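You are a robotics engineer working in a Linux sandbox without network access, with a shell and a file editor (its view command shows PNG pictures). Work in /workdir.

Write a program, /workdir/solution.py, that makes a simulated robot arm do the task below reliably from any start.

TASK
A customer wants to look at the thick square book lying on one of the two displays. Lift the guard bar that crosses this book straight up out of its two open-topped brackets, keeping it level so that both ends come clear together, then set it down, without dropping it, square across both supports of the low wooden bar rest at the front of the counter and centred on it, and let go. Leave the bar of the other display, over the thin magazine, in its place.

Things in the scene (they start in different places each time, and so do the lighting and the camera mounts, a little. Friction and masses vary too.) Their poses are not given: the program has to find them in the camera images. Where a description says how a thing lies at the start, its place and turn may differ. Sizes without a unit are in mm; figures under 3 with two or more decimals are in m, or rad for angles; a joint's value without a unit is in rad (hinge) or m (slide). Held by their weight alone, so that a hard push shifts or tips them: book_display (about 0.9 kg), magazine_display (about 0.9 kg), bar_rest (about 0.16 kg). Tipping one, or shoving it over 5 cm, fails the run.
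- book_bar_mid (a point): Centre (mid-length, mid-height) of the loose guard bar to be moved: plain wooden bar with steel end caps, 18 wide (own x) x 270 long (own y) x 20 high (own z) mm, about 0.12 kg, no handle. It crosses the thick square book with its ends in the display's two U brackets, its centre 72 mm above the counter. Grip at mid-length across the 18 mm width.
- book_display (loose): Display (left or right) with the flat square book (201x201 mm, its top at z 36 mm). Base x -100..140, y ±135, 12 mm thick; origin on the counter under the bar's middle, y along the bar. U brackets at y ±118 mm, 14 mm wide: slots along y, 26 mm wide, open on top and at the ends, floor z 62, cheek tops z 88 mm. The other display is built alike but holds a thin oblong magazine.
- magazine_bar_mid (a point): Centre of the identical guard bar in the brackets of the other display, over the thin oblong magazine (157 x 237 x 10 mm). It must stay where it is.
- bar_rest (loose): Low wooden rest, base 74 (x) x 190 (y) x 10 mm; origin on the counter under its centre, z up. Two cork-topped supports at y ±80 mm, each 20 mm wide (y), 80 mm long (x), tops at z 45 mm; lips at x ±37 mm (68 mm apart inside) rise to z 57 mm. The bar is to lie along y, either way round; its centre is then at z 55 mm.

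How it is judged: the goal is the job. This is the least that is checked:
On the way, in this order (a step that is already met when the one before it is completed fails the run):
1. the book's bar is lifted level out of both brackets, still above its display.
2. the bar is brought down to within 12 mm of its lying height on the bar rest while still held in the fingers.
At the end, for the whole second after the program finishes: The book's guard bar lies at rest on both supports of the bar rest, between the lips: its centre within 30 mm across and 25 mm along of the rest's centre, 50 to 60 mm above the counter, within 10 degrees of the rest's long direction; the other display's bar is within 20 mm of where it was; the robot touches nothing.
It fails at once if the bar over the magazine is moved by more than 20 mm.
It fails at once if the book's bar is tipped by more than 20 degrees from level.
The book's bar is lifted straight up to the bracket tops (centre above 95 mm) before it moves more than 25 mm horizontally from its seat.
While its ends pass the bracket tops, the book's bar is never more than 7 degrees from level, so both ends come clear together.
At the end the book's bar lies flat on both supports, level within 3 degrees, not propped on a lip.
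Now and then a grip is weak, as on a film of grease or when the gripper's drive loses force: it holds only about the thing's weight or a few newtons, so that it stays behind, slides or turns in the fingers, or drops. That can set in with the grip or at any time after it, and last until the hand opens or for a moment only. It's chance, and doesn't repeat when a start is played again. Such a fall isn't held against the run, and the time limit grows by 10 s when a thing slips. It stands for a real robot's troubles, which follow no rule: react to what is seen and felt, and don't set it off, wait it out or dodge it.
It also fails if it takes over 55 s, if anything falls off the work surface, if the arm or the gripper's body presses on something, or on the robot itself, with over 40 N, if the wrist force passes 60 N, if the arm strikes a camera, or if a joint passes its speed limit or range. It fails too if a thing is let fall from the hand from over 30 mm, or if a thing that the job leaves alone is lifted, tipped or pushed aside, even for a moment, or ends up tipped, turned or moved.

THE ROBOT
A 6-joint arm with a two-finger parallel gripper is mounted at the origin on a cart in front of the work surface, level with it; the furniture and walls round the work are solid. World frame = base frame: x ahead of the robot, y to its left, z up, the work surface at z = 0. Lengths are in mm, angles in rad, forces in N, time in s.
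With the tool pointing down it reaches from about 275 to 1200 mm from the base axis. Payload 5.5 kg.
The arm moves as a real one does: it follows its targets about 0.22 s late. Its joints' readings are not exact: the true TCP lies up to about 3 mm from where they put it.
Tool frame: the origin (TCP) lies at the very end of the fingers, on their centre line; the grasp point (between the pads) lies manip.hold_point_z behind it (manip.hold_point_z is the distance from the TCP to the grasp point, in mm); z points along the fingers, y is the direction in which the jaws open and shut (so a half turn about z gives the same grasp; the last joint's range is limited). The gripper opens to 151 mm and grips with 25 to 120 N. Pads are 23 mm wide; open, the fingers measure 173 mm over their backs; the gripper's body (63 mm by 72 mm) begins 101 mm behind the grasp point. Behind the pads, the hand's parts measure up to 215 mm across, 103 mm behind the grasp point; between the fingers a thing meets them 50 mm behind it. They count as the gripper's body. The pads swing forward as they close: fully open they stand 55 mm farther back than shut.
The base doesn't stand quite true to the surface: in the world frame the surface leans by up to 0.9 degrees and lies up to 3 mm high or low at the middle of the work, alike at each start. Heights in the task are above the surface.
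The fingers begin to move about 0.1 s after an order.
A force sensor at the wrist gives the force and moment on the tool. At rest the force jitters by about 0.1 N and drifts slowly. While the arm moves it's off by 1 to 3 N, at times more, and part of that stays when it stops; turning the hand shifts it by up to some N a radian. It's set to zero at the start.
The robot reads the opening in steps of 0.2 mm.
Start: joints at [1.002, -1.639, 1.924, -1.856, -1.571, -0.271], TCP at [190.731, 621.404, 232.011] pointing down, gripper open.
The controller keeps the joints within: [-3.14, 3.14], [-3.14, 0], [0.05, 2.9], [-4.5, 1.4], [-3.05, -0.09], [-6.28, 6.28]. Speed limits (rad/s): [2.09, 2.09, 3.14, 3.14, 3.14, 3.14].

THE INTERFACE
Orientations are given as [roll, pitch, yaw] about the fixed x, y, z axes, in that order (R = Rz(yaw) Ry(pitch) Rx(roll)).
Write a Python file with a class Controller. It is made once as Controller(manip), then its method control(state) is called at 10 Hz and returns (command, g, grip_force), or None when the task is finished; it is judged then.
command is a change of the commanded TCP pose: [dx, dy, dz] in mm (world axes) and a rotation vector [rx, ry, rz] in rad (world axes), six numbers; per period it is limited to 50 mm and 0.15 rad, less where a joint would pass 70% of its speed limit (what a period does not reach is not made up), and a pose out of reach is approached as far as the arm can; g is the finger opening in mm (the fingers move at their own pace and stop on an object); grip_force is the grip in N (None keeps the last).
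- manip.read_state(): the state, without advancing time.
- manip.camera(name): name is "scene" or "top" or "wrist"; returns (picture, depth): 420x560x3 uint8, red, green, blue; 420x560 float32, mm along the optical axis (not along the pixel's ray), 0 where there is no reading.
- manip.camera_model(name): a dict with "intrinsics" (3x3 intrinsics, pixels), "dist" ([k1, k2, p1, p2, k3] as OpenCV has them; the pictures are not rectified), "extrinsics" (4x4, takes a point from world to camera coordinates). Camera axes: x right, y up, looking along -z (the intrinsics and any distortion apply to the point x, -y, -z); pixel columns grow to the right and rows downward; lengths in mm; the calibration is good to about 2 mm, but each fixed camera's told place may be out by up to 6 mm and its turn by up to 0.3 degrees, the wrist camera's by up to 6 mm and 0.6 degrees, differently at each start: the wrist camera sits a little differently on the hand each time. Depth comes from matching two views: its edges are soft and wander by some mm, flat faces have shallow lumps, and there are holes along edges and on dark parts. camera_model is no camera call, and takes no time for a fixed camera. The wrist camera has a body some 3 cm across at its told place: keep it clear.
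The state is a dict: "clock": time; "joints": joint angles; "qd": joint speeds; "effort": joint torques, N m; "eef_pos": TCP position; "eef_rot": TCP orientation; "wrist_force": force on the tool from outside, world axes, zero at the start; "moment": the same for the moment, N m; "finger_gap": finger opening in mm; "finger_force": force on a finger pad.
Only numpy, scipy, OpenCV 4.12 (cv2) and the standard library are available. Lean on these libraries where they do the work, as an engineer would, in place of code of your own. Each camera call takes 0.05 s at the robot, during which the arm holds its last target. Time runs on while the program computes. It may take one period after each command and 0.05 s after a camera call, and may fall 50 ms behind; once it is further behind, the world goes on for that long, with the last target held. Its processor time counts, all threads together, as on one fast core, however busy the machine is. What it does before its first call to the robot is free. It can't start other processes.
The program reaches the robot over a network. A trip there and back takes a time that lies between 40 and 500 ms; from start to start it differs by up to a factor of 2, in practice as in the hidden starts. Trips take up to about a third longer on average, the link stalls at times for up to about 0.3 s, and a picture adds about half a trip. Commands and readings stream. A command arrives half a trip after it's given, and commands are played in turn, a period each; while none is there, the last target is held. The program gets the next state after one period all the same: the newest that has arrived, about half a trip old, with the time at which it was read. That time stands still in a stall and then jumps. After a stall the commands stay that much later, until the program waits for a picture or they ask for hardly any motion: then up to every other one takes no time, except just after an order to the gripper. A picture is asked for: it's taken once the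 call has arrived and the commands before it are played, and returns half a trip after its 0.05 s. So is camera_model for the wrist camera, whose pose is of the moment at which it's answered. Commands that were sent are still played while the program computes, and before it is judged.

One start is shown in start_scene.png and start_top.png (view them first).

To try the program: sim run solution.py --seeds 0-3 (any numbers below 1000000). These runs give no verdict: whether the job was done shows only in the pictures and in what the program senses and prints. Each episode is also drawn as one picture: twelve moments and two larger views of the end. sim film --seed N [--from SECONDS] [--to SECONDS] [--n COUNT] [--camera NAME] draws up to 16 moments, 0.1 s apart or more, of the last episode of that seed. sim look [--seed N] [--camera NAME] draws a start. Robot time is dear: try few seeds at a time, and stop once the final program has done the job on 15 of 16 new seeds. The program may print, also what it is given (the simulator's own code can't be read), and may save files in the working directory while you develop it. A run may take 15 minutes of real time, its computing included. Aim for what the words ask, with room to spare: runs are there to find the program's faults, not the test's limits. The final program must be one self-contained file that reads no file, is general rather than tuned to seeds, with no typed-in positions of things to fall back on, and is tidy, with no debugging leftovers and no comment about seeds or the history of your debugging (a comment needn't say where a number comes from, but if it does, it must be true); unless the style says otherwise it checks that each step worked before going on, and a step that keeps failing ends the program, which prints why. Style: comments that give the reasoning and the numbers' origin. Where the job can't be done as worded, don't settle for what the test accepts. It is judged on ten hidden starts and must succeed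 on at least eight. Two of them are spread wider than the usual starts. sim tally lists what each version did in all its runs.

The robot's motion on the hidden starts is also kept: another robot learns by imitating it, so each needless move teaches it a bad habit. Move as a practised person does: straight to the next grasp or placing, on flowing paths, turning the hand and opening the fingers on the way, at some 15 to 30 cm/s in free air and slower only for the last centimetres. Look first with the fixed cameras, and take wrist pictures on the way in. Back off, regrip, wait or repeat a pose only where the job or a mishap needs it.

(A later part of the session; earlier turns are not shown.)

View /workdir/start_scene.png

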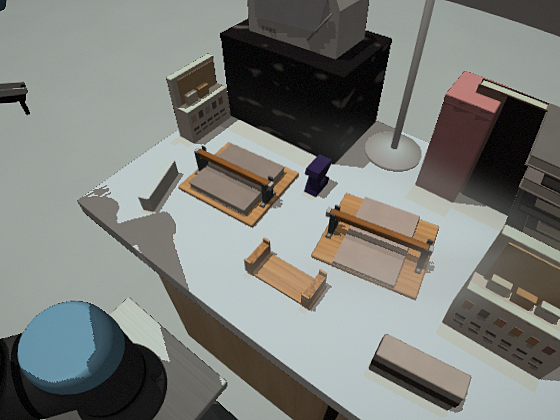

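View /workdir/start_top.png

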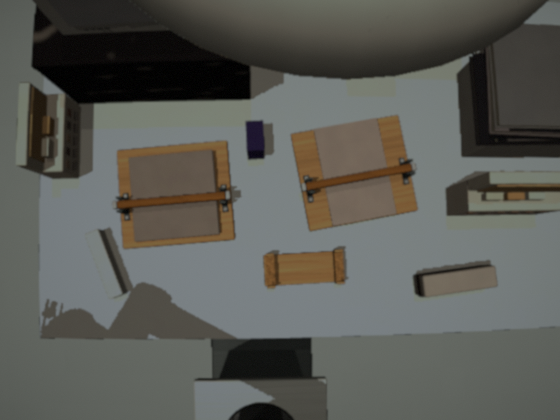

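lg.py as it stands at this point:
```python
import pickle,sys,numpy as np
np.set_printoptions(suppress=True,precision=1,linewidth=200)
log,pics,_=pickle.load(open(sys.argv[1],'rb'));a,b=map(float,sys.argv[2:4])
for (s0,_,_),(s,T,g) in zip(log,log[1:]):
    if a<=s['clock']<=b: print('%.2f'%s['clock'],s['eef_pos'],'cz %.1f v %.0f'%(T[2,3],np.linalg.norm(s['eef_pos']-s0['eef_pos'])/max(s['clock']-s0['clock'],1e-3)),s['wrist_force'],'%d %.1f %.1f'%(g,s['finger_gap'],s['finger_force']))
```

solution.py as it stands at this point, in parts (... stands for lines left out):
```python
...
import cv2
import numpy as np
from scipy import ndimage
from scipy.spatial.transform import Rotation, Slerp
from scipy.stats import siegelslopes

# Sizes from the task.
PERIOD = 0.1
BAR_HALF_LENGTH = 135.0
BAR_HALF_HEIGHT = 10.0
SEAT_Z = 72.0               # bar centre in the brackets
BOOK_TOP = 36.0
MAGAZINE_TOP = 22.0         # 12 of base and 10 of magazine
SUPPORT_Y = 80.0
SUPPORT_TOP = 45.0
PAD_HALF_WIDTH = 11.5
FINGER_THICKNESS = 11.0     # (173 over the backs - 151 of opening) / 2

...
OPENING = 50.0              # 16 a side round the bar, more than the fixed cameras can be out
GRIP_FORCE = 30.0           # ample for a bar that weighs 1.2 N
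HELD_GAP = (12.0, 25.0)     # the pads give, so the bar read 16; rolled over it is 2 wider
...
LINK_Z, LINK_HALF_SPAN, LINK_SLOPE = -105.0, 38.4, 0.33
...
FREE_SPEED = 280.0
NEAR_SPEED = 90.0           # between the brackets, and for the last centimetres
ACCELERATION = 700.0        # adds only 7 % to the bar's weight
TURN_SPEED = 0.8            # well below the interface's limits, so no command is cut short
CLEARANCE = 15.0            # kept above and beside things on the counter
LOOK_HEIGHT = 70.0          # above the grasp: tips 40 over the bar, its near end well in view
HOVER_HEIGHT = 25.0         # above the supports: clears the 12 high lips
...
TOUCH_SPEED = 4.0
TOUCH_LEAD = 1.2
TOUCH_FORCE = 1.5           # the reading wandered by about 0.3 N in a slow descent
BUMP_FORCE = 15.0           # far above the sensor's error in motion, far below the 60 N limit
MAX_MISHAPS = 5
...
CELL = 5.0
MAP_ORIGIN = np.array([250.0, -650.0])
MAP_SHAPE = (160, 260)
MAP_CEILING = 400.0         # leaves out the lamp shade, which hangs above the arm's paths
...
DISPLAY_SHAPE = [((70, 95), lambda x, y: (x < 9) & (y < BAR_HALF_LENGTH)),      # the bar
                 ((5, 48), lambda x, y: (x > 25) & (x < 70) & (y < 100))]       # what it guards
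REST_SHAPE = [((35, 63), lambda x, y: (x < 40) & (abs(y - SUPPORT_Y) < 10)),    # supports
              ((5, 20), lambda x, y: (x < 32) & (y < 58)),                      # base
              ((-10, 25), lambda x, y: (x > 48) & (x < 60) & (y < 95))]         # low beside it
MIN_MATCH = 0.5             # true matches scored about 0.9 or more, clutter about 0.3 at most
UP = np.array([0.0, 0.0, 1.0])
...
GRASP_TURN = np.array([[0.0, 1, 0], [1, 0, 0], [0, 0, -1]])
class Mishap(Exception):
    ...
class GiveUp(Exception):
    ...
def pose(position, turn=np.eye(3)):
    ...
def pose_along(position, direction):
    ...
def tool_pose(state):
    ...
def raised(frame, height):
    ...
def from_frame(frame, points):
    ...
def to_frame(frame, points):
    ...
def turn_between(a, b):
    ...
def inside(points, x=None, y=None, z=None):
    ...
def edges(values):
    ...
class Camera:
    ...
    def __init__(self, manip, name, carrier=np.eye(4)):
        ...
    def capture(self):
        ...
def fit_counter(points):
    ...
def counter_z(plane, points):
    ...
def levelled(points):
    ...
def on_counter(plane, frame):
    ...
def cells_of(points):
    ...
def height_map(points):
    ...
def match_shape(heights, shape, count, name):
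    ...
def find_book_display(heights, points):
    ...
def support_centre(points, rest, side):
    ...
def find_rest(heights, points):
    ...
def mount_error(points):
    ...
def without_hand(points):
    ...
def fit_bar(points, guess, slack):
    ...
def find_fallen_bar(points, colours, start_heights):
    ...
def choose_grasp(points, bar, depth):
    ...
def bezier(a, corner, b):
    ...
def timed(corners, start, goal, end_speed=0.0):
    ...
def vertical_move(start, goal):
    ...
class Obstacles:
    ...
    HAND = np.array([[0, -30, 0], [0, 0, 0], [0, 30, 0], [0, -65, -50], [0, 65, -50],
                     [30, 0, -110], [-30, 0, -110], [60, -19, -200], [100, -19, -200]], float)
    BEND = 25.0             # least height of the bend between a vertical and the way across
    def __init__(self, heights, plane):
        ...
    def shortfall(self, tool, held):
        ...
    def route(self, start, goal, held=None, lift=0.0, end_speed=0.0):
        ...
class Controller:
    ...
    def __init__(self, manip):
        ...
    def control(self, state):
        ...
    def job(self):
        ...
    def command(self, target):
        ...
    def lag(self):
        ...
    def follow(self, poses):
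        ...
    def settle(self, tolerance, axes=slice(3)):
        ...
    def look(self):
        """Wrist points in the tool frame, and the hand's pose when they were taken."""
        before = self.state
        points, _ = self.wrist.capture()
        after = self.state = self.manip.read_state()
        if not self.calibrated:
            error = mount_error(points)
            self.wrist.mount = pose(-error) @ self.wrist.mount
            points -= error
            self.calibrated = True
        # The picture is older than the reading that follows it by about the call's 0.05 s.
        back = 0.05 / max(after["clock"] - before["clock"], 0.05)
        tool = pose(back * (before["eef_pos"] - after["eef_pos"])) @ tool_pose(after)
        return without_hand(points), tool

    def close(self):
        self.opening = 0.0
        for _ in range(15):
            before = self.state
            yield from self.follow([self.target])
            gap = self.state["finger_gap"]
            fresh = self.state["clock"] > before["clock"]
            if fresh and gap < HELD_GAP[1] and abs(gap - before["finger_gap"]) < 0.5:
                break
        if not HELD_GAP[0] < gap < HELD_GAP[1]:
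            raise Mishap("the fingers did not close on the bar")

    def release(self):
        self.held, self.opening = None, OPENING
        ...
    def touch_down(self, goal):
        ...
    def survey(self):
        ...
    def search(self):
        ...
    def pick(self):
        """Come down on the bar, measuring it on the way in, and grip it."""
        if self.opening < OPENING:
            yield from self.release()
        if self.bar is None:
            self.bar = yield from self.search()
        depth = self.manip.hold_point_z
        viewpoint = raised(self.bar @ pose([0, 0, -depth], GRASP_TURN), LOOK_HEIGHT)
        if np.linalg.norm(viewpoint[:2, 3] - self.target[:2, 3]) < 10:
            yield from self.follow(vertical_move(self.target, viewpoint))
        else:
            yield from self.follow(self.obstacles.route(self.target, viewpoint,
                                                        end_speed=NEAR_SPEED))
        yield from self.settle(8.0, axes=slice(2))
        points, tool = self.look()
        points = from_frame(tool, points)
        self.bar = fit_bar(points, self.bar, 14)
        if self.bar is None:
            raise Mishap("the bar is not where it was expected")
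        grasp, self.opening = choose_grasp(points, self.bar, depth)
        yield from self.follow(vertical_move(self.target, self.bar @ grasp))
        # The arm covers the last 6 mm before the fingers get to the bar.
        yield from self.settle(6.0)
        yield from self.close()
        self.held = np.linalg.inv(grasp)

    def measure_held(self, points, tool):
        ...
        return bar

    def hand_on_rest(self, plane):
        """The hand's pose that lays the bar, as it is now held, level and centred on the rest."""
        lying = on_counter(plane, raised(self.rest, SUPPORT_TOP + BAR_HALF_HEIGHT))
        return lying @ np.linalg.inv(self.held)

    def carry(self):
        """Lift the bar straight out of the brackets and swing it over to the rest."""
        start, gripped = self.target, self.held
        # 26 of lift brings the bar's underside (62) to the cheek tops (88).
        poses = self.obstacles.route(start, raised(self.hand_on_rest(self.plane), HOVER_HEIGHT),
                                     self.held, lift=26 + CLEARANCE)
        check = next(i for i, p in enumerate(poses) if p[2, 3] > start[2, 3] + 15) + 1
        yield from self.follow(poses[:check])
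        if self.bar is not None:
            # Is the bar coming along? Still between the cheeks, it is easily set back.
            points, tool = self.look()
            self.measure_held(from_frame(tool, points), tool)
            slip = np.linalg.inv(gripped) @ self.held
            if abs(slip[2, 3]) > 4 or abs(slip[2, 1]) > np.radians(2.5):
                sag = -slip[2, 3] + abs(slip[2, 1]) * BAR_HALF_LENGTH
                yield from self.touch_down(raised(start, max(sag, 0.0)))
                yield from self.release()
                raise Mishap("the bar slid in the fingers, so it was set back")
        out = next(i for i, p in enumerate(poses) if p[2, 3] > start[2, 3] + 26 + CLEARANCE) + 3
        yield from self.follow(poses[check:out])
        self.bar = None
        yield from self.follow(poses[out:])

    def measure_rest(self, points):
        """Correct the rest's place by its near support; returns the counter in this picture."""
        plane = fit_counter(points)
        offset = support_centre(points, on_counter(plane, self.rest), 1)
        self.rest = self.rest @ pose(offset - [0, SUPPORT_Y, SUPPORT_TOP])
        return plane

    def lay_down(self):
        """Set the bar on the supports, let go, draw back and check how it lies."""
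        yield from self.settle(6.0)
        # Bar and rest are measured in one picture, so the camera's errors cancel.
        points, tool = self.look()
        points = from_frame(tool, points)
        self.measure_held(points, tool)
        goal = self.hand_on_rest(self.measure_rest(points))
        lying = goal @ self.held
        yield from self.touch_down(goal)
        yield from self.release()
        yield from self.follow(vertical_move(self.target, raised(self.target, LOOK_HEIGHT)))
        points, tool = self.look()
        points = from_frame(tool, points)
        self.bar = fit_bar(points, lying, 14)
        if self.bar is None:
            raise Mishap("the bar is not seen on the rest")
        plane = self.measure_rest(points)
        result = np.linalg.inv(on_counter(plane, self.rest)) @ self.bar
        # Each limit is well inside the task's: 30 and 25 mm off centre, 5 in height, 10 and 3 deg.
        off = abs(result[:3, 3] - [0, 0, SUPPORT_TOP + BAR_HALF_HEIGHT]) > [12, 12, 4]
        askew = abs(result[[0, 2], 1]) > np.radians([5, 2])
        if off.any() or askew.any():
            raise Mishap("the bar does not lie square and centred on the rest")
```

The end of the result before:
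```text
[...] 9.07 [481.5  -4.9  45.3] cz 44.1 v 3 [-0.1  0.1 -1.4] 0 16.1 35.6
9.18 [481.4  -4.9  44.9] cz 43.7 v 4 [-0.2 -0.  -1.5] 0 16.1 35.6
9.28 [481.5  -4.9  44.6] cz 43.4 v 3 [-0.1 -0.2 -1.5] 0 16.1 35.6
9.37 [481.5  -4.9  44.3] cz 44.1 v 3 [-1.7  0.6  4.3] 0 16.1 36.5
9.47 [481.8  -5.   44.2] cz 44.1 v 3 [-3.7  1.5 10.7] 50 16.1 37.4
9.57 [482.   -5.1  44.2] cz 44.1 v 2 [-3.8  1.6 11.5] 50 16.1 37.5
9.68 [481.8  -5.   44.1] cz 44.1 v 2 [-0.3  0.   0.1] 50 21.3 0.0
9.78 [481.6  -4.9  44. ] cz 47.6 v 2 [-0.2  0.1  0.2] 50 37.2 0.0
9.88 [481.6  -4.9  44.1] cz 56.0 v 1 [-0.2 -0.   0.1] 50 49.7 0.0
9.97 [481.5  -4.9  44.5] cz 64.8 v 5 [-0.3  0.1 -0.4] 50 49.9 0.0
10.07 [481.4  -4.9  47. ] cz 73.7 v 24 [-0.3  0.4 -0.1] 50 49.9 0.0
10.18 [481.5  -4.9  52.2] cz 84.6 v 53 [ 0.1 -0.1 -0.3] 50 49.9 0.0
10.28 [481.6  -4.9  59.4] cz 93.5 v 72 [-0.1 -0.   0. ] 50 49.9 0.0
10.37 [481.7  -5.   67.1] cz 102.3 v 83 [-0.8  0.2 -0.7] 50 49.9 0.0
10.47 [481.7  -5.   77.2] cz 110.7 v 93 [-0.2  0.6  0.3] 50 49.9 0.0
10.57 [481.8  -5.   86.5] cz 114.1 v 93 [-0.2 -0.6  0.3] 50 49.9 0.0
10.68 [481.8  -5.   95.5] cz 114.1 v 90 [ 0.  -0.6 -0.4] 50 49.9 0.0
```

```bash
cd /workdir; sed -i 's/^CLEARANCE = 15.0 .*/CLEARANCE = 20.0            # above and beside things: for camera error and a bar that sags/' solution.py; cat solution.py wrap.txt > dbg.py; sim run dbg.py --seeds 10-17 | grep -v drawn
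```

```text
seed 10: ran (13.37 s, 0.47 s of it while the program computed)
  peaks (forces smoothed over 0.04 s; joint_speed as a share of its limit): {'wrist_N': 11.63, 'joint_speed': 0.27}
  printed:
    data/r575_230.pkl [575. 230.  80.] yaw -10.0 tilt 0.7 rest [ 463.2 -196.3    0. ] yaw -9.4 tilt 0.0
    mount [-4.1 -3.4  2.8]
    5.6 gripped [-1.  -6.7 -5.1] yaw 1.6 tilt -0.1 z 74.8 [-1.2 -0.3  5.2] 30.7
    6.1 held [0.2 0.1 1.6] yaw 0.2 tilt -0.0 lag [-0.1 -0.  -9.2] 29.8
    9.0 held [0.1 0.3 1.6] yaw 0.1 tilt 0.0 lag [0.  0.7 1.1] 29.8
    10.7 touch err -0.0 [-2.3  2.2  9.4]
    Done: the bar lies on the rest.
    result [ 0.2 -0.5 56.5] yaw -0.2 tilt 0.1 rest corr [ 2.3 -2.5 -0.2]
seed 11: ran (12.5 s, 0.47 s of it while the program computed)
  peaks (forces smoothed over 0.04 s; joint_speed as a share of its limit): {'wrist_N': 10.91, 'joint_speed': 0.3}
  printed:
    data/r600_235.pkl [600. 235.  76.] yaw -10.0 tilt 0.4 rest [431.9  47.3   0. ] yaw 16.2 tilt 0.0
    mount [-5.6  3.2  1.6]
    5.5 gripped [ 9.2  0.8 -0.6] yaw -1.4 tilt 0.1 z 75.4 [-1.2 -0.3  5.3] 30.7
    6.0 held [-0.2  0.7  0.7] yaw -0.0 tilt 0.0 lag [-0.2 -0.  -9.4] 29.7
    8.1 held [0.  0.5 0.8] yaw 0.2 tilt -0.0 lag [0.2 0.5 1.2] 29.7
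    9.8 touch err -0.2 [-2.6  1.   8.6]
    Done: the bar lies on the rest.
    result [-0.2  0.4 58.1] yaw -0.1 tilt 0.1 rest corr [ 9.3  1.9 -0. ]
seed 12: ran (13.87 s, 0.46 s of it while the program computed)
  peaks (forces smoothed over 0.04 s; joint_speed as a share of its limit): {'wrist_N': 10.52, 'joint_speed': 0.34}
  printed:
    data/r550_-285.pkl [ 550.  -285.    68.9] yaw -5.0 tilt 0.5 rest [500.3  27.1   0. ] yaw 6.2 tilt 0.0
    mount [ 1.9 -0.1 -3.4]
    6.9 gripped [-1.   3.9  3. ] yaw -3.1 tilt 0.2 z 71.9 [-1.1  0.8  6.1] 31.0
    7.3 held [-0.2  0.4  0.5] yaw -0.3 tilt -0.1 lag [-0.1  0.1 -9.9] 30.0
    9.6 held [0.  0.1 0.4] yaw -0.1 tilt -0.0 lag [-0.  -0.6  1.3] 30.0
    11.2 touch err -0.2 [-2.9  0.8  9.7]
    Done: the bar lies on the rest.
    result [ 0.4  1.3 61.3] yaw -0.0 tilt 0.2 rest corr [ 1.2 -0.9 -0.1]
seed 13: ran (14.25 s, 0.44 s of it while the program computed)
  peaks (forces smoothed over 0.04 s; joint_speed as a share of its limit): {'wrist_N': 10.88, 'joint_speed': 0.3}
  printed:
    data/r640_-235.pkl [ 640.  -235.    76.5] yaw -5.0 tilt 0.5 rest [437.2 105.2   0. ] yaw -8.5 tilt 0.0
    mount [ 0.2  4.1 -3. ]
    7.0 gripped [-0.9  0.4 -6.2] yaw -0.9 tilt 0.6 z 70.3 [-0.8  0.7  5.1] 31.0
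    7.4 held [-0.1 -0.5  1. ] yaw -0.1 tilt 0.0 lag [ -0.2   0.1 -10.6] 30.1
    10.0 held [ 0.2 -0.6  1.1] yaw 0.1 tilt -0.1 lag [ 0.2 -0.6  1.3] 30.1
    11.6 touch err 0.1 [-3.4  0.5  9.6]
    Done: the bar lies on the rest.
    result [ 0.3  0.7 53.6] yaw -0.0 tilt 0.5 rest corr [3.9 2.1 0. ]
seed 14: ran (14.13 s, 0.46 s of it while the program computed)
  peaks (forces smoothed over 0.04 s; joint_speed as a share of its limit): {'wrist_N': 15.17, 'joint_speed': 0.29}
  printed:
    data/r650_-180.pkl [ 650.  -180.    74.6] yaw 10.0 tilt 0.6 rest [452.6  79.1   0. ] yaw -1.5 tilt 0.0
    mount [-2.8  1.9 -1.2]
    6.8 gripped [ 1.2 -5.3 -3.3] yaw -2.3 tilt 0.2 z 71.3 [-0.8  0.9  5.2] 31.1
    7.3 held [0.1 0.3 0.7] yaw 0.1 tilt 0.0 lag [-0.2  0.1 -9.9] 30.1
    9.8 held [-0.1  0.4  0.7] yaw 0.0 tilt 0.1 lag [ 0.2 -0.5  1.2] 30.1
    11.4 touch err -0.1 [-5.   1.2 12.4]
    Done: the bar lies on the rest.
    result [ 0.   0.4 55.8] yaw -0.1 tilt 0.2 rest corr [ 4.7 -3.   0. ]
seed 15: ran (12.61 s, 0.46 s of it while the program computed)
  peaks (forces smoothed over 0.04 s; joint_speed as a share of its limit): {'wrist_N': 11.53, 'joint_speed': 0.28}
  printed:
    data/r575_145.pkl [575.  145.   76.4] yaw -10.0 tilt 0.7 rest [ 439.  -105.8    0. ] yaw -6.2 tilt 0.0
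    mount [ 0.1 -5.  -3.4]
    5.6 gripped [ 1.5 -5.1 -0.3] yaw -1.0 tilt -0.6 z 76.0 [-1.5  0.1  6.2] 30.7
    6.0 held [0.1 0.4 0.1] yaw 0.0 tilt 0.1 lag [-0.1  0.  -9.8] 29.7
    8.2 held [0.3 0.4 0.3] yaw 0.1 tilt -0.1 lag [0.2 0.7 1.3] 29.7
    9.9 touch err -0.2 [-2.6  2.4 10.6]
    Done: the bar lies on the rest.
    result [ 0.3  1.1 59.3] yaw -0.1 tilt -0.5 rest corr [ 2.4 -0.3 -0.2]
seed 16: ran (14.17 s, 0.47 s of it while the program computed)
  peaks (forces smoothed over 0.04 s; joint_speed as a share of its limit): {'wrist_N': 10.85, 'joint_speed': 0.29}
  printed:
    data/r675_-230.pkl [ 675.  -230.    72.4] yaw -5.0 tilt 0.5 rest [487.4  39.    0. ] yaw 16.4 tilt 0.0
    mount [-3.2 -0.3 -3.5]
    6.9 gripped [ 2.3  1.5 -0.7] yaw 1.0 tilt 0.1 z 71.7 [-1.   0.5  5.1] 31.0
    7.4 held [ 0.2 -0.3  0.6] yaw -0.0 tilt -0.1 lag [-0.2  0.1 -9.8] 30.1
    9.8 held [ 0.1 -0.3  0.7] yaw -0.1 tilt -0.1 lag [ 0.2 -0.4  1.1] 30.1
    11.5 touch err -0.2 [-2.7  1.2  9.4]
    Done: the bar lies on the rest.
    result [ 0.5  0.4 59.7] yaw 0.1 tilt 0.1 rest corr [ 3.2  0.4 -0.3]
seed 17: ran (12.83 s, 0.47 s of it while the program computed)
  peaks (forces smoothed over 0.04 s; joint_speed as a share of its limit): {'wrist_N': 13.42, 'joint_speed': 0.27}
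  printed:
    data/r535_170.pkl [535.  170.   76.6] yaw -0.0 tilt 0.5 rest [ 480.1 -158.6    0. ] yaw -11.2 tilt 0.0
    mount [ 3.2  0.2 -3.8]
    5.7 gripped [ 0.8 -9.5 -1.8] yaw -3.8 tilt 0.1 z 74.8 [-1.4 -0.1  5.9] 30.8
    6.1 held [ 0.1 -0.1  0.9] yaw 0.0 tilt 0.0 lag [ -0.1   0.  -10.1] 29.9
    8.4 held [-0.  -0.1  1. ] yaw -0.1 tilt -0.0 lag [-0.   0.8  1.2] 29.9
    10.2 touch err -0.0 [-3.2  2.9 11.4]
    Done: the bar lies on the rest.
    result [ 0.2 -0.1 57. ] yaw -0.2 tilt 0.2 rest corr [ 5.1 -0.5 -0.1]
8 run
```

```bash
cd /workdir; python3 - <<'E'
s=open('solution.py').read()
a=s.index("    def carry(self):");b=s.index("    def measure_rest")
s=s[:a]+'''    def check_lift(self):
        """Is the bar coming along? Barely off its seat, it is easily set back for a new grip."""
        gripped = self.held
        self.measure_held(*self.look())
        slip = np.linalg.inv(gripped) @ self.held
        # A firm grip showed no sag and under 0.5 degrees of tilt.
        if slip[2, 3] > -3 and abs(slip[2, 1]) < np.radians(2):
            return
        yield from self.settle(2.0)
        self.measure_held(*self.look())
        yield from self.touch_down(self.bar @ np.linalg.inv(self.held))
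        yield from self.release()
        raise Mishap("the bar slid in the fingers, so it was set back")

    def carry(self):
        """Lift the bar straight out of the brackets and swing it over to the rest."""
        hover = raised(self.hand_on_rest(self.plane), HOVER_HEIGHT)
        poses = self.obstacles.route(self.target, hover, self.held, lift=SLOT_DEPTH + CLEARANCE)
        rise = np.array(poses)[:, 2, 3] - self.target[2, 3]
        halfway, out = (np.argmax(rise > h) + 1 for h in (SLOT_DEPTH / 2, SLOT_DEPTH + CLEARANCE))
        out += 3                # the readings trail the commands by about three periods
        yield from self.follow(poses[:halfway])
        if self.bar is not None:
            yield from self.check_lift()
        yield from self.follow(poses[halfway:out])
        self.bar = None         # from here on it would not fall back to where it lay
        yield from self.follow(poses[out:])

'''+s[b:]
s=s.replace("BOOK_TOP = 36.0","SLOT_DEPTH = 26.0           # from the brackets' floor (62) to their cheek tops (88)\nBOOK_TOP = 36.0")
s=s.replace('"""Wrist points in the tool frame, and the hand\'s pose when they were taken."""','"""World points from the wrist camera, and the hand\'s pose when they were taken."""')
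s=s.replace("return without_hand(points), tool","return from_frame(tool, without_hand(points)), tool")
s=s.replace("""        points, tool = self.look()
        points = from_frame(tool, points)
        self.bar""","""        points, _ = self.look()
        self.bar""")
s=s.replace("        points = from_frame(tool, points)\n","")
s=s.replace("""            raise Mishap("the fingers did not close on the bar")
""","""            raise Mishap("the fingers did not close on the bar")
        if self.state["finger_force"] < GRIP_FORCE / 2:
            raise Mishap("the grip is weak")
""")
open('solution.py','w').write(s)
E
cat > inj.txt <<'E'
Dbg=Controller
class Controller(Dbg):
    n=0;done=False;p0=None
    def inject(s,r):
        if s.held is not None and not s.done:
            if s.p0 is None: s.p0=s.state['eef_pos'].copy();s.f=MODES[int(s.b0[0,3])];print('inject',s.f)
            fr=np.linalg.norm(s.state['eef_pos'][:2]-s.p0[:2])/np.linalg.norm(s.rest[:2,3]-s.p0[:2])
            if fr>=s.f: s.done=True;s.n=6 if s.f==0 else 3
        if s.n>0: s.n-=1;return r[0],max(21,r[1]),r[2]
        return r
MODES={575:0,600:.5,550:.3,640:.97}
E
cat solution.py wrap.txt inj.txt > inj.py; sim run inj.py --seeds 10-13
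```

```text
seed 10: ran (20.65 s, 0.49 s of it while the program computed)
  peaks (forces smoothed over 0.04 s; joint_speed as a share of its limit): {'wrist_N': 15.15, 'joint_speed': 0.27}
  printed:
    data/r575_230.pkl [575. 230.  80.] yaw -10.0 tilt 0.7 rest [ 463.8 -196.7    0. ] yaw -10.2 tilt 0.0
    mount [-4.3 -3.3  3. ]
    5.7 gripped [-1.1 -6.7 -5. ] yaw 1.7 tilt -0.1 z 74.9 [-1.2 -0.3  5.3] 30.7
    inject 0
    6.1 held [ 0.4  0.4 -3.7] yaw 0.0 tilt 0.1 lag [-0.  -0.  -9.5] 0.0
    6.5 held [ -0.   -0.2 -18. ] yaw 0.0 tilt -0.0 lag [ 0.1  0.  -0.4] 0.0
    7.0 touch err 2.5 [-2.9 -0.5 14.2]
    At 7.3 s: the bar slid in the fingers, so it was set back.
    At 10.1 s: bumped into something.
    13.0 gripped [-2.5 -7.  -0.5] yaw 1.9 tilt -0.1 z 79.4 [-1.  -0.3  5.9] 30.9
    13.5 held [ 0.   0.2 -2.9] yaw 0.1 tilt -0.0 lag [-0.1 -0.  -9.5] 29.9
    16.2 held [-0.6  0.4 -3. ] yaw -0.2 tilt 0.0 lag [0.  0.7 1.1] 29.9
    17.9 touch err -0.0 [-2.1  2.   9.6]
    Done: the bar lies on the rest.
    result [ 0.6 -0.1 56.7] yaw 0.3 tilt 0.1 rest corr [ 0.5 -2.5 -0.1]
seed 11: ran (20.36 s, 0.54 s of it while the program computed)
  peaks (forces smoothed over 0.04 s; joint_speed as a share of its limit): {'wrist_N': 13.38, 'joint_speed': 0.3}
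  printed:
    data/r600_230.pkl [600. 230.  76.] yaw -10.0 tilt 0.4 rest [431.6  47.6   0. ] yaw 16.4 tilt 0.0
    mount [-5.7  3.2  1.4]
    5.7 gripped [ 8.4  5.9 -0.9] yaw -1.4 tilt 0.1 z 75.2 [-0.9 -0.3  4.9] 30.6
    inject 0.5
    6.1 held [-0.   0.6  0.7] yaw 0.2 tilt 0.1 lag [-0.2 -0.  -9.5] 29.7
    At 7.9 s: the bar slipped out of the fingers.
    13.4 gripped [-121.4 -179.4  -19.8] yaw 21.4 tilt 0.3 z 54.9 [-2.6  0.6  7.9] 30.4
    13.9 held [-0.1  0.4  2. ] yaw 0.1 tilt 0.0 lag [-0.2  0.  -9.8] 29.7
    15.3 held [-0.1  0.3  2.1] yaw 0.2 tilt -0.0 lag [-0.   0.3  1.2] 29.7
    17.7 touch err -2.1 [-3.3  1.1 10.8]
    Done: the bar lies on the rest.
    result [ 0.3 -0.1 55.9] yaw -0.1 tilt 0.1 rest corr [15.2  1.3  0. ]
seed 12: ran (20.97 s, 0.61 s of it while the program computed)
  peaks (forces smoothed over 0.04 s; joint_speed as a share of its limit): {'wrist_N': 12.73, 'joint_speed': 0.34}
  printed:
    data/r550_-285.pkl [ 550.  -285.    68.9] yaw -5.0 tilt 0.5 rest [500.3  27.1   0. ] yaw 6.2 tilt 0.0
    mount [ 1.6 -0.  -3.4]
    6.9 gripped [-1.2  4.2  3.1] yaw -3.2 tilt 0.2 z 72.0 [-1.   1.   6.2] 31.1
    inject 0.3
    7.3 held [-0.2  0.2  0.4] yaw -0.1 tilt -0.1 lag [-0.1  0.1 -9.9] 30.1
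    At 9.0 s: the bar slipped out of the fingers.
    14.5 gripped [-36.7 186.6 -16.3] yaw 1.4 tilt 3.2 z 54.3 [-0.6  0.2  4.8] 29.8
    14.9 held [0.  1.  1.2] yaw -0.0 tilt -0.1 lag [ -0.1   0.1 -10.1] 29.7
    16.7 held [-0.1  0.1  1.3] yaw -0.1 tilt -0.1 lag [-0.  -0.5  1.2] 29.7
    18.3 touch err -0.1 [-3.4  1.4 12.2]
    Done: the bar lies on the rest.
    result [ 0.2  1.5 61.5] yaw 0.1 tilt 0.2 rest corr [ 1.2 -0.3 -0.2]
seed 13: stopped at 6.98 s: the program stopped with an error, or used up its computing time (6.98 s, 0.46 s of it while the program computed)
  peaks (forces smoothed over 0.04 s; joint_speed as a share of its limit): {'wrist_N': 6.87, 'joint_speed': 0.3}
  printed:
    Traceback (most recent call last):
      File "/workdir/inj.py", line 728, in control
        return s.inject(r)
               ~~~~~~~~^^^
      File "/workdir/inj.py", line 734, in inject
        if s.p0 is None: s.p0=s.state['eef_pos'].copy();s.f=MODES[int(s.b0[0,3])];print('inject',s.f)
                                                            ~~~~~^^^^^^^^^^^^^^^^
    KeyError: 635
    data/r635_-230.pkl [ 635.  -230.    76.4] yaw -5.0 tilt 0.5 rest [437.3 103.7   0. ] yaw -9.0 tilt 0.0
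    mount [-0.2  4.1 -2.9]
    7.0 gripped [ 4.4 -3.7 -5.5] yaw -0.9 tilt 0.6 z 70.9 [-0.8  0.7  5.1] 30.9
seed 10 drawn, picture: /workdir/pics/film_27_10.png
seed 11 drawn, picture: /workdir/pics/film_27_11.png
seed 12 drawn, picture: /workdir/pics/film_27_12.png
seed 13 drawn, picture: /workdir/pics/film_27_13.png
4 run
```

```bash
cd /workdir; python3 lg.py data/r575_230.pkl 5.5 13.2; python3 lg.py data/r600_230.pkl 13.3 17.8; sim film --seed 11 --from 7 --to 16 --n 12
```

View /workdir/pics/film_27_11.png

```text
5.55 [572.8 223.9  57.1] cz 56.9 v 2 [-2.2 -0.9  9.8] 0 16.9 29.2
5.65 [573.1 223.9  57.3] cz 60.4 v 3 [-1.2 -0.3  5.3] 0 16.7 30.7
5.75 [573.1 223.9  57.3] cz 69.0 v 0 [-1.5 -0.3  6.1] 0 16.7 30.8
5.85 [572.9 223.9  57.4] cz 78.0 v 2 [-0.1 -0.2 -0.6] 0 19.4 0.0
5.95 [572.6 223.8  59.2] cz 78.0 v 18 [ 0.   0.1 -0.8] 0 20.9 0.0
6.22 [573.  223.9  73.6] cz 78.0 v 54 [-0.4 -0.4  0.1] 0 20.9 0.0
6.32 [572.9 223.9  76.1] cz 76.4 v 25 [ 0.2 -0.2 -0.3] 0 20.9 0.0
6.58 [572.8 223.9  77.8] cz 76.4 v 6 [-0.1  0.  -0.1] 0 20.9 0.0
6.68 [572.8 223.9  77.8] cz 76.4 v 0 [ 0.1 -0.2  0. ] 0 20.9 0.0
6.78 [572.8 223.8  77.2] cz 76.0 v 6 [-0.2 -0.1  0.1] 0 18.4 0.2
6.88 [573.4 223.9  77.5] cz 77.3 v 7 [-2.4 -0.4 11.8] 0 15.6 31.4
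6.98 [573.6 223.9  77.4] cz 77.3 v 2 [-2.9 -0.5 14.2] 50 15.6 31.7
7.08 [573.7 223.9  77.4] cz 77.3 v 1 [-2.7 -0.7 13.4] 50 15.6 31.6
7.17 [573.6 223.9  77.5] cz 77.3 v 2 [ 0.7 -0.  -1. ] 50 17.1 12.9
7.28 [572.8 223.8  77.1] cz 80.7 v 8 [-0.1 -0.2  0. ] 50 33.8 0.0
7.38 [572.8 223.8  77.2] cz 88.9 v 1 [-0.   0.   0.2] 50 49.2 0.0
7.48 [572.7 223.8  77.5] cz 97.7 v 3 [-0.1  0.1 -0.3] 50 49.9 0.0
7.58 [572.7 223.8  79.4] cz 106.4 v 19 [-0.3  0.1 -0.7] 50 49.9 0.0
7.68 [572.7 223.8  84.2] cz 115.2 v 48 [ 0.5 -0.4 -0.4] 50 49.9 0.0
7.78 [572.7 223.9  91.1] cz 123.5 v 69 [ 0.  -0.1  0. ] 50 49.9 0.0
7.88 [572.8 223.9  99.1] cz 126.9 v 80 [-0.4 -0.4 -0. ] 50 49.9 0.0
7.98 [572.9 223.9 107.4] cz 123.7 v 84 [-0.1 -0.9  0. ] 50 49.9 0.0
8.25 [573.  223.9 123.7] cz 115.7 v 61 [-0.5  0.   0.6] 50 49.9 0.0
8.35 [573.  223.9 125.3] cz 107.2 v 16 [-0.1 -0.2  0.6] 50 49.9 0.0
8.45 [573.  223.9 124.2] cz 98.7 v 10 [-0.  -0.2  0.5] 50 49.9 0.0
8.55 [573. 224. 120.] cz 89.6 v 43 [-0.1 -0.2  0.2] 50 49.9 0.0
8.65 [573.  224.2 113.4] cz 81.1 v 65 [-0.5 -0.1  0.9] 50 49.9 0.0
8.74 [573.1 224.5 106.4] cz 72.6 v 77 [-0.5 -0.1 -0.2] 50 49.9 0.0
8.85 [573.1 224.6  97.4] cz 64.7 v 84 [-0.5  0.3 -0.4] 50 49.9 0.0
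8.95 [573.1 224.7  88.8] cz 61.5 v 85 [-0.7 -0.1 -0.5] 50 49.9 0.0
9.05 [573.1 224.7  80.3] cz 61.5 v 85 [-0.2  0.2 -0.3] 50 49.9 0.0
9.15 [573.  224.7  72.5] cz 61.5 v 79 [ 0.1  0.5 -0.1] 50 49.9 0.0
9.25 [572.9 224.7  66.8] cz 61.5 v 57 [-0.  -0.3 -0.4] 0 49.9 0.0
9.35 [572.9 224.7  63.8] cz 61.5 v 30 [ 0.  -0.3 -0.6] 0 49.9 0.0
9.45 [572.9 224.7  62.5] cz 61.5 v 13 [-0.  -0.1 -0.4] 0 47.4 0.0
9.55 [572.9 224.7  61.9] cz 61.5 v 6 [-0.2  0.  -0.3] 0 31.7 0.0
9.64 [573.  224.7  61.7] cz 64.4 v 2 [-9.5 -0.  19.3] 0 17.3 16.6
9.74 [573.3 224.8  61.9] cz 64.4 v 4 [-1.1 -0.3  5.6] 0 16.5 30.7
9.85 [573.1 224.8  62. ] cz 64.4 v 2 [ 0.1  0.  -0.9] 0 16.5 29.9
9.95 [572.2 224.7  62.7] cz 64.4 v 11 [-0.2  0.  -1.3] 0 16.5 29.8
10.05 [571.9 224.7  63.6] cz 64.4 v 9 [-0.3 -0.1 -1.4] 50 16.5 29.8
10.14 [571.7 224.7  63.9] cz 64.4 v 5 [-0.3 -0.1 -1.2] 50 16.5 29.8
10.25 [571.6 224.7  64.1] cz 64.4 v 2 [-0.2 -0.3 -0.2] 50 19.2 0.0
10.35 [571.7 224.7  64.3] cz 67.7 v 2 [-0.2 -0.  -0. ] 50 34.8 0.0
10.45 [571.7 224.8  64.4] cz 75.8 v 0 [-0.  -0.1 -0.1] 50 49.3 0.0
10.55 [571.6 224.7  64.6] cz 84.4 v 3 [-0.1 -0.1 -0.4] 50 49.9 0.0
10.65 [571.6 224.7  66.5] cz 93.0 v 19 [-0.3 -0.1 -0.8] 50 49.9 0.0
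10.75 [571.7 224.7  71.2] cz 102.8 v 47 [-0.4 -0.7  0.5] 50 49.9 0.0
10.85 [572.2 224.7  78. ] cz 111.4 v 68 [-0.5 -0.2 -0.4] 50 49.9 0.0
10.94 [572.5 224.7  85.2] cz 120.0 v 79 [ 0.2  0.1 -0.6] 50 49.9 0.0
11.05 [572.9 224.7  94.6] cz 128.2 v 87 [-0.3 -0.  -0.4] 50 49.9 0.0
11.15 [573.  224.8 103.4] cz 131.5 v 88 [ 0.2 -0.4  0.3] 50 49.9 0.0
11.25 [573.1 224.8 112.1] cz 128.0 v 87 [ 0.1  0.  -0. ] 50 49.9 0.0
11.52 [573.2 224.8 128.3] cz 119.6 v 61 [-0.1 -0.1  0.2] 50 49.9 0.0
11.62 [573.1 224.8 129.9] cz 110.8 v 16 [ 0.1 -0.3  0.3] 50 49.9 0.0
11.72 [573.1 224.7 128.7] cz 102.0 v 12 [-0.2 -0.   0.6] 50 49.9 0.0
11.82 [572.9 224.6 124.2] cz 91.0 v 46 [0.2 0.2 0.2] 50 49.9 0.0
11.92 [572.5 224.4 117.3] cz 82.1 v 69 [-0.2 -0.4  0.1] 50 49.9 0.0
12.02 [572.1 224.1 109.2] cz 73.3 v 82 [ 0.   0.  -0.1] 50 49.9 0.0
12.12 [571.8 224.   99.9] cz 64.9 v 93 [0.  0.2 0.3] 50 49.9 0.0
12.22 [571.6 223.9  90.5] cz 61.4 v 93 [ 0.6 -0.9  0.2] 50 49.9 0.0
12.32 [571.5 223.8  81.5] cz 61.4 v 91 [ 0.  -0.8 -0.4] 50 49.9 0.0
12.42 [571.4 223.8  73.1] cz 61.4 v 84 [-0.1 -0.3 -0.2] 50 49.9 0.0
12.52 [571.3 223.8  67.1] cz 61.4 v 60 [-0.3 -0.4 -0.4] 0 49.9 0.0
12.61 [571.2 223.8  64.1] cz 61.4 v 33 [-0.1  0.1 -0.4] 0 49.9 0.0
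12.72 [571.3 223.8  62.5] cz 61.4 v 15 [ 0.1 -0.  -0.1] 0 47.4 0.0
12.82 [571.3 223.8  61.9] cz 61.4 v 6 [ 0.2 -0.1 -0. ] 0 31.7 0.0
12.92 [571.4 223.8  61.7] cz 61.4 v 2 [-3.5 -1.5 14. ] 0 16.7 29.2
13.02 [571.7 223.8  61.9] cz 64.9 v 4 [-1.  -0.3  5.9] 0 16.5 30.9
13.12 [571.7 223.8  61.9] cz 73.5 v 0 [-1.4 -0.3  6.6] 0 16.5 31.0
13.34 [449.6  74.7  37.3] cz 36.9 v 3 [-0.6  0.7  4.2] 0 18.8 29.9
13.44 [449.6  74.7  37.2] cz 40.2 v 1 [-2.6  0.6  7.9] 0 18.8 30.4
13.54 [449.6  74.7  37.2] cz 48.5 v 0 [-3.   0.9  8.7] 0 18.8 30.5
13.64 [449.4  74.8  37.4] cz 57.3 v 2 [ 0.  -0.1 -1.8] 0 18.8 29.7
13.74 [449.   74.8  39. ] cz 66.0 v 17 [-0.1 -0.2 -2.1] 0 18.8 29.7
14.00 [449.3  74.8  52.5] cz 78.4 v 53 [ 0.3  0.1 -0.8] 0 18.8 29.7
14.10 [449.2  74.8  56. ] cz 93.4 v 35 [-0.5  0.2 -1.9] 0 18.8 29.7
14.20 [449.   74.8  61.8] cz 101.4 v 58 [-0.1 -0.4 -2.4] 0 18.8 29.7
14.30 [449.1  74.7  71. ] cz 102.4 v 92 [ 0.2  0.4 -2.3] 0 18.8 29.7
14.40 [448.8  73.9  82.4] cz 97.2 v 114 [ 0.4  0.3 -1.1] 0 18.8 29.7
14.50 [447.4  71.4  92. ] cz 90.2 v 101 [ 0.6  0.1 -0.7] 0 18.8 29.7
14.60 [444.5  66.8  97.2] cz 81.9 v 75 [ 0.7  0.6 -0.4] 0 18.8 29.7
14.70 [440.6  60.9  97.2] cz 73.7 v 70 [-0.3  0.9 -0.3] 0 18.8 29.7
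14.80 [437.1  55.8  93.6] cz 70.3 v 72 [-0.2  0.1 -0.9] 0 18.8 29.7
14.90 [434.5  52.1  87.6] cz 70.3 v 76 [-0.1  0.6 -1.1] 0 18.8 29.7
15.00 [432.9  49.8  80.7] cz 70.3 v 74 [-0.1 -0.4 -1.8] 0 18.8 29.7
15.10 [432.   48.7  75.3] cz 67.7 v 55 [ 0.2  0.1 -1.7] 0 18.8 29.7
15.37 [431.5  47.9  70.8] cz 63.1 v 18 [-0.  -0.  -1.4] 0 18.8 29.7
15.47 [431.6  47.9  70.2] cz 58.3 v 6 [-0.1 -0.2 -1.3] 0 18.8 29.7
15.57 [432.7  48.2  68.5] cz 51.3 v 20 [-0.5 -0.1 -1.2] 0 18.8 29.7
15.67 [435.8  49.3  65.5] cz 43.7 v 45 [-0.2  0.1 -0.9] 0 18.8 29.7
15.77 [440.   50.8  61.4] cz 40.7 v 61 [ 0.3 -0.5 -0.9] 0 18.8 29.7
15.87 [442.9  51.8  55.7] cz 40.7 v 64 [ 0.4 -0.4 -1. ] 0 18.8 29.7
15.97 [444.4  52.4  49.5] cz 40.7 v 64 [ 0.6 -0.2 -1.9] 0 18.8 29.7
16.07 [444.9  52.7  44.9] cz 40.7 v 47 [ 0.3 -0.  -1.7] 0 18.8 29.7
16.17 [445.2  52.8  42.5] cz 40.7 v 24 [ 0.2 -0.1 -1.6] 0 18.8 29.7
16.27 [445.4  52.9  41.4] cz 40.3 v 11 [ 0.2 -0.3 -1.7] 0 18.8 29.7
16.37 [445.4  52.9  40.9] cz 39.9 v 5 [ 0.3  0.  -1.4] 0 18.8 29.7
16.47 [445.5  52.9  40.6] cz 39.5 v 2 [-0.   0.1 -1.4] 0 18.8 29.7
16.57 [445.5  52.9  40.4] cz 39.2 v 3 [ 0.2 -0.1 -1.4] 0 18.8 29.7
16.67 [445.5  52.9  40. ] cz 38.8 v 3 [ 0.1  0.  -1.5] 0 18.8 29.7
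16.77 [445.5  52.9  39.7] cz 38.5 v 3 [-0.  -0.  -1.4] 0 18.8 29.7
16.87 [445.5  52.9  39.3] cz 38.1 v 4 [ 0.   0.1 -1.3] 0 18.8 29.7
16.97 [445.5  52.9  39. ] cz 37.8 v 3 [ 0.1 -0.  -1.4] 0 18.8 29.7
17.07 [445.5  52.9  38.7] cz 37.5 v 3 [-0.  -0.1 -1.5] 0 18.8 29.8
17.17 [445.5  52.9  38.3] cz 37.1 v 3 [ 0.1 -0.4 -1.4] 0 18.8 29.7
17.27 [445.5  52.9  38. ] cz 36.8 v 3 [-0.  -0.2 -1.6] 0 18.8 29.7
17.37 [445.5  52.9  37.6] cz 36.4 v 3 [-0.2 -0.  -1.5] 0 18.8 29.8
17.47 [445.5  52.9  37.3] cz 36.1 v 3 [-0.1 -0.3 -1.6] 0 18.8 29.7
17.57 [445.6  52.9  37.1] cz 36.9 v 2 [-1.6  0.5  4.9] 0 18.8 30.6
17.67 [445.9  52.8  37. ] cz 36.9 v 3 [-3.3  1.1 10.8] 50 18.8 31.5
17.77 [446.1  52.8  37. ] cz 36.9 v 2 [-3.8  1.4 12.8] 50 18.8 31.8
picture: /workdir/pics/part_0_11.png
```

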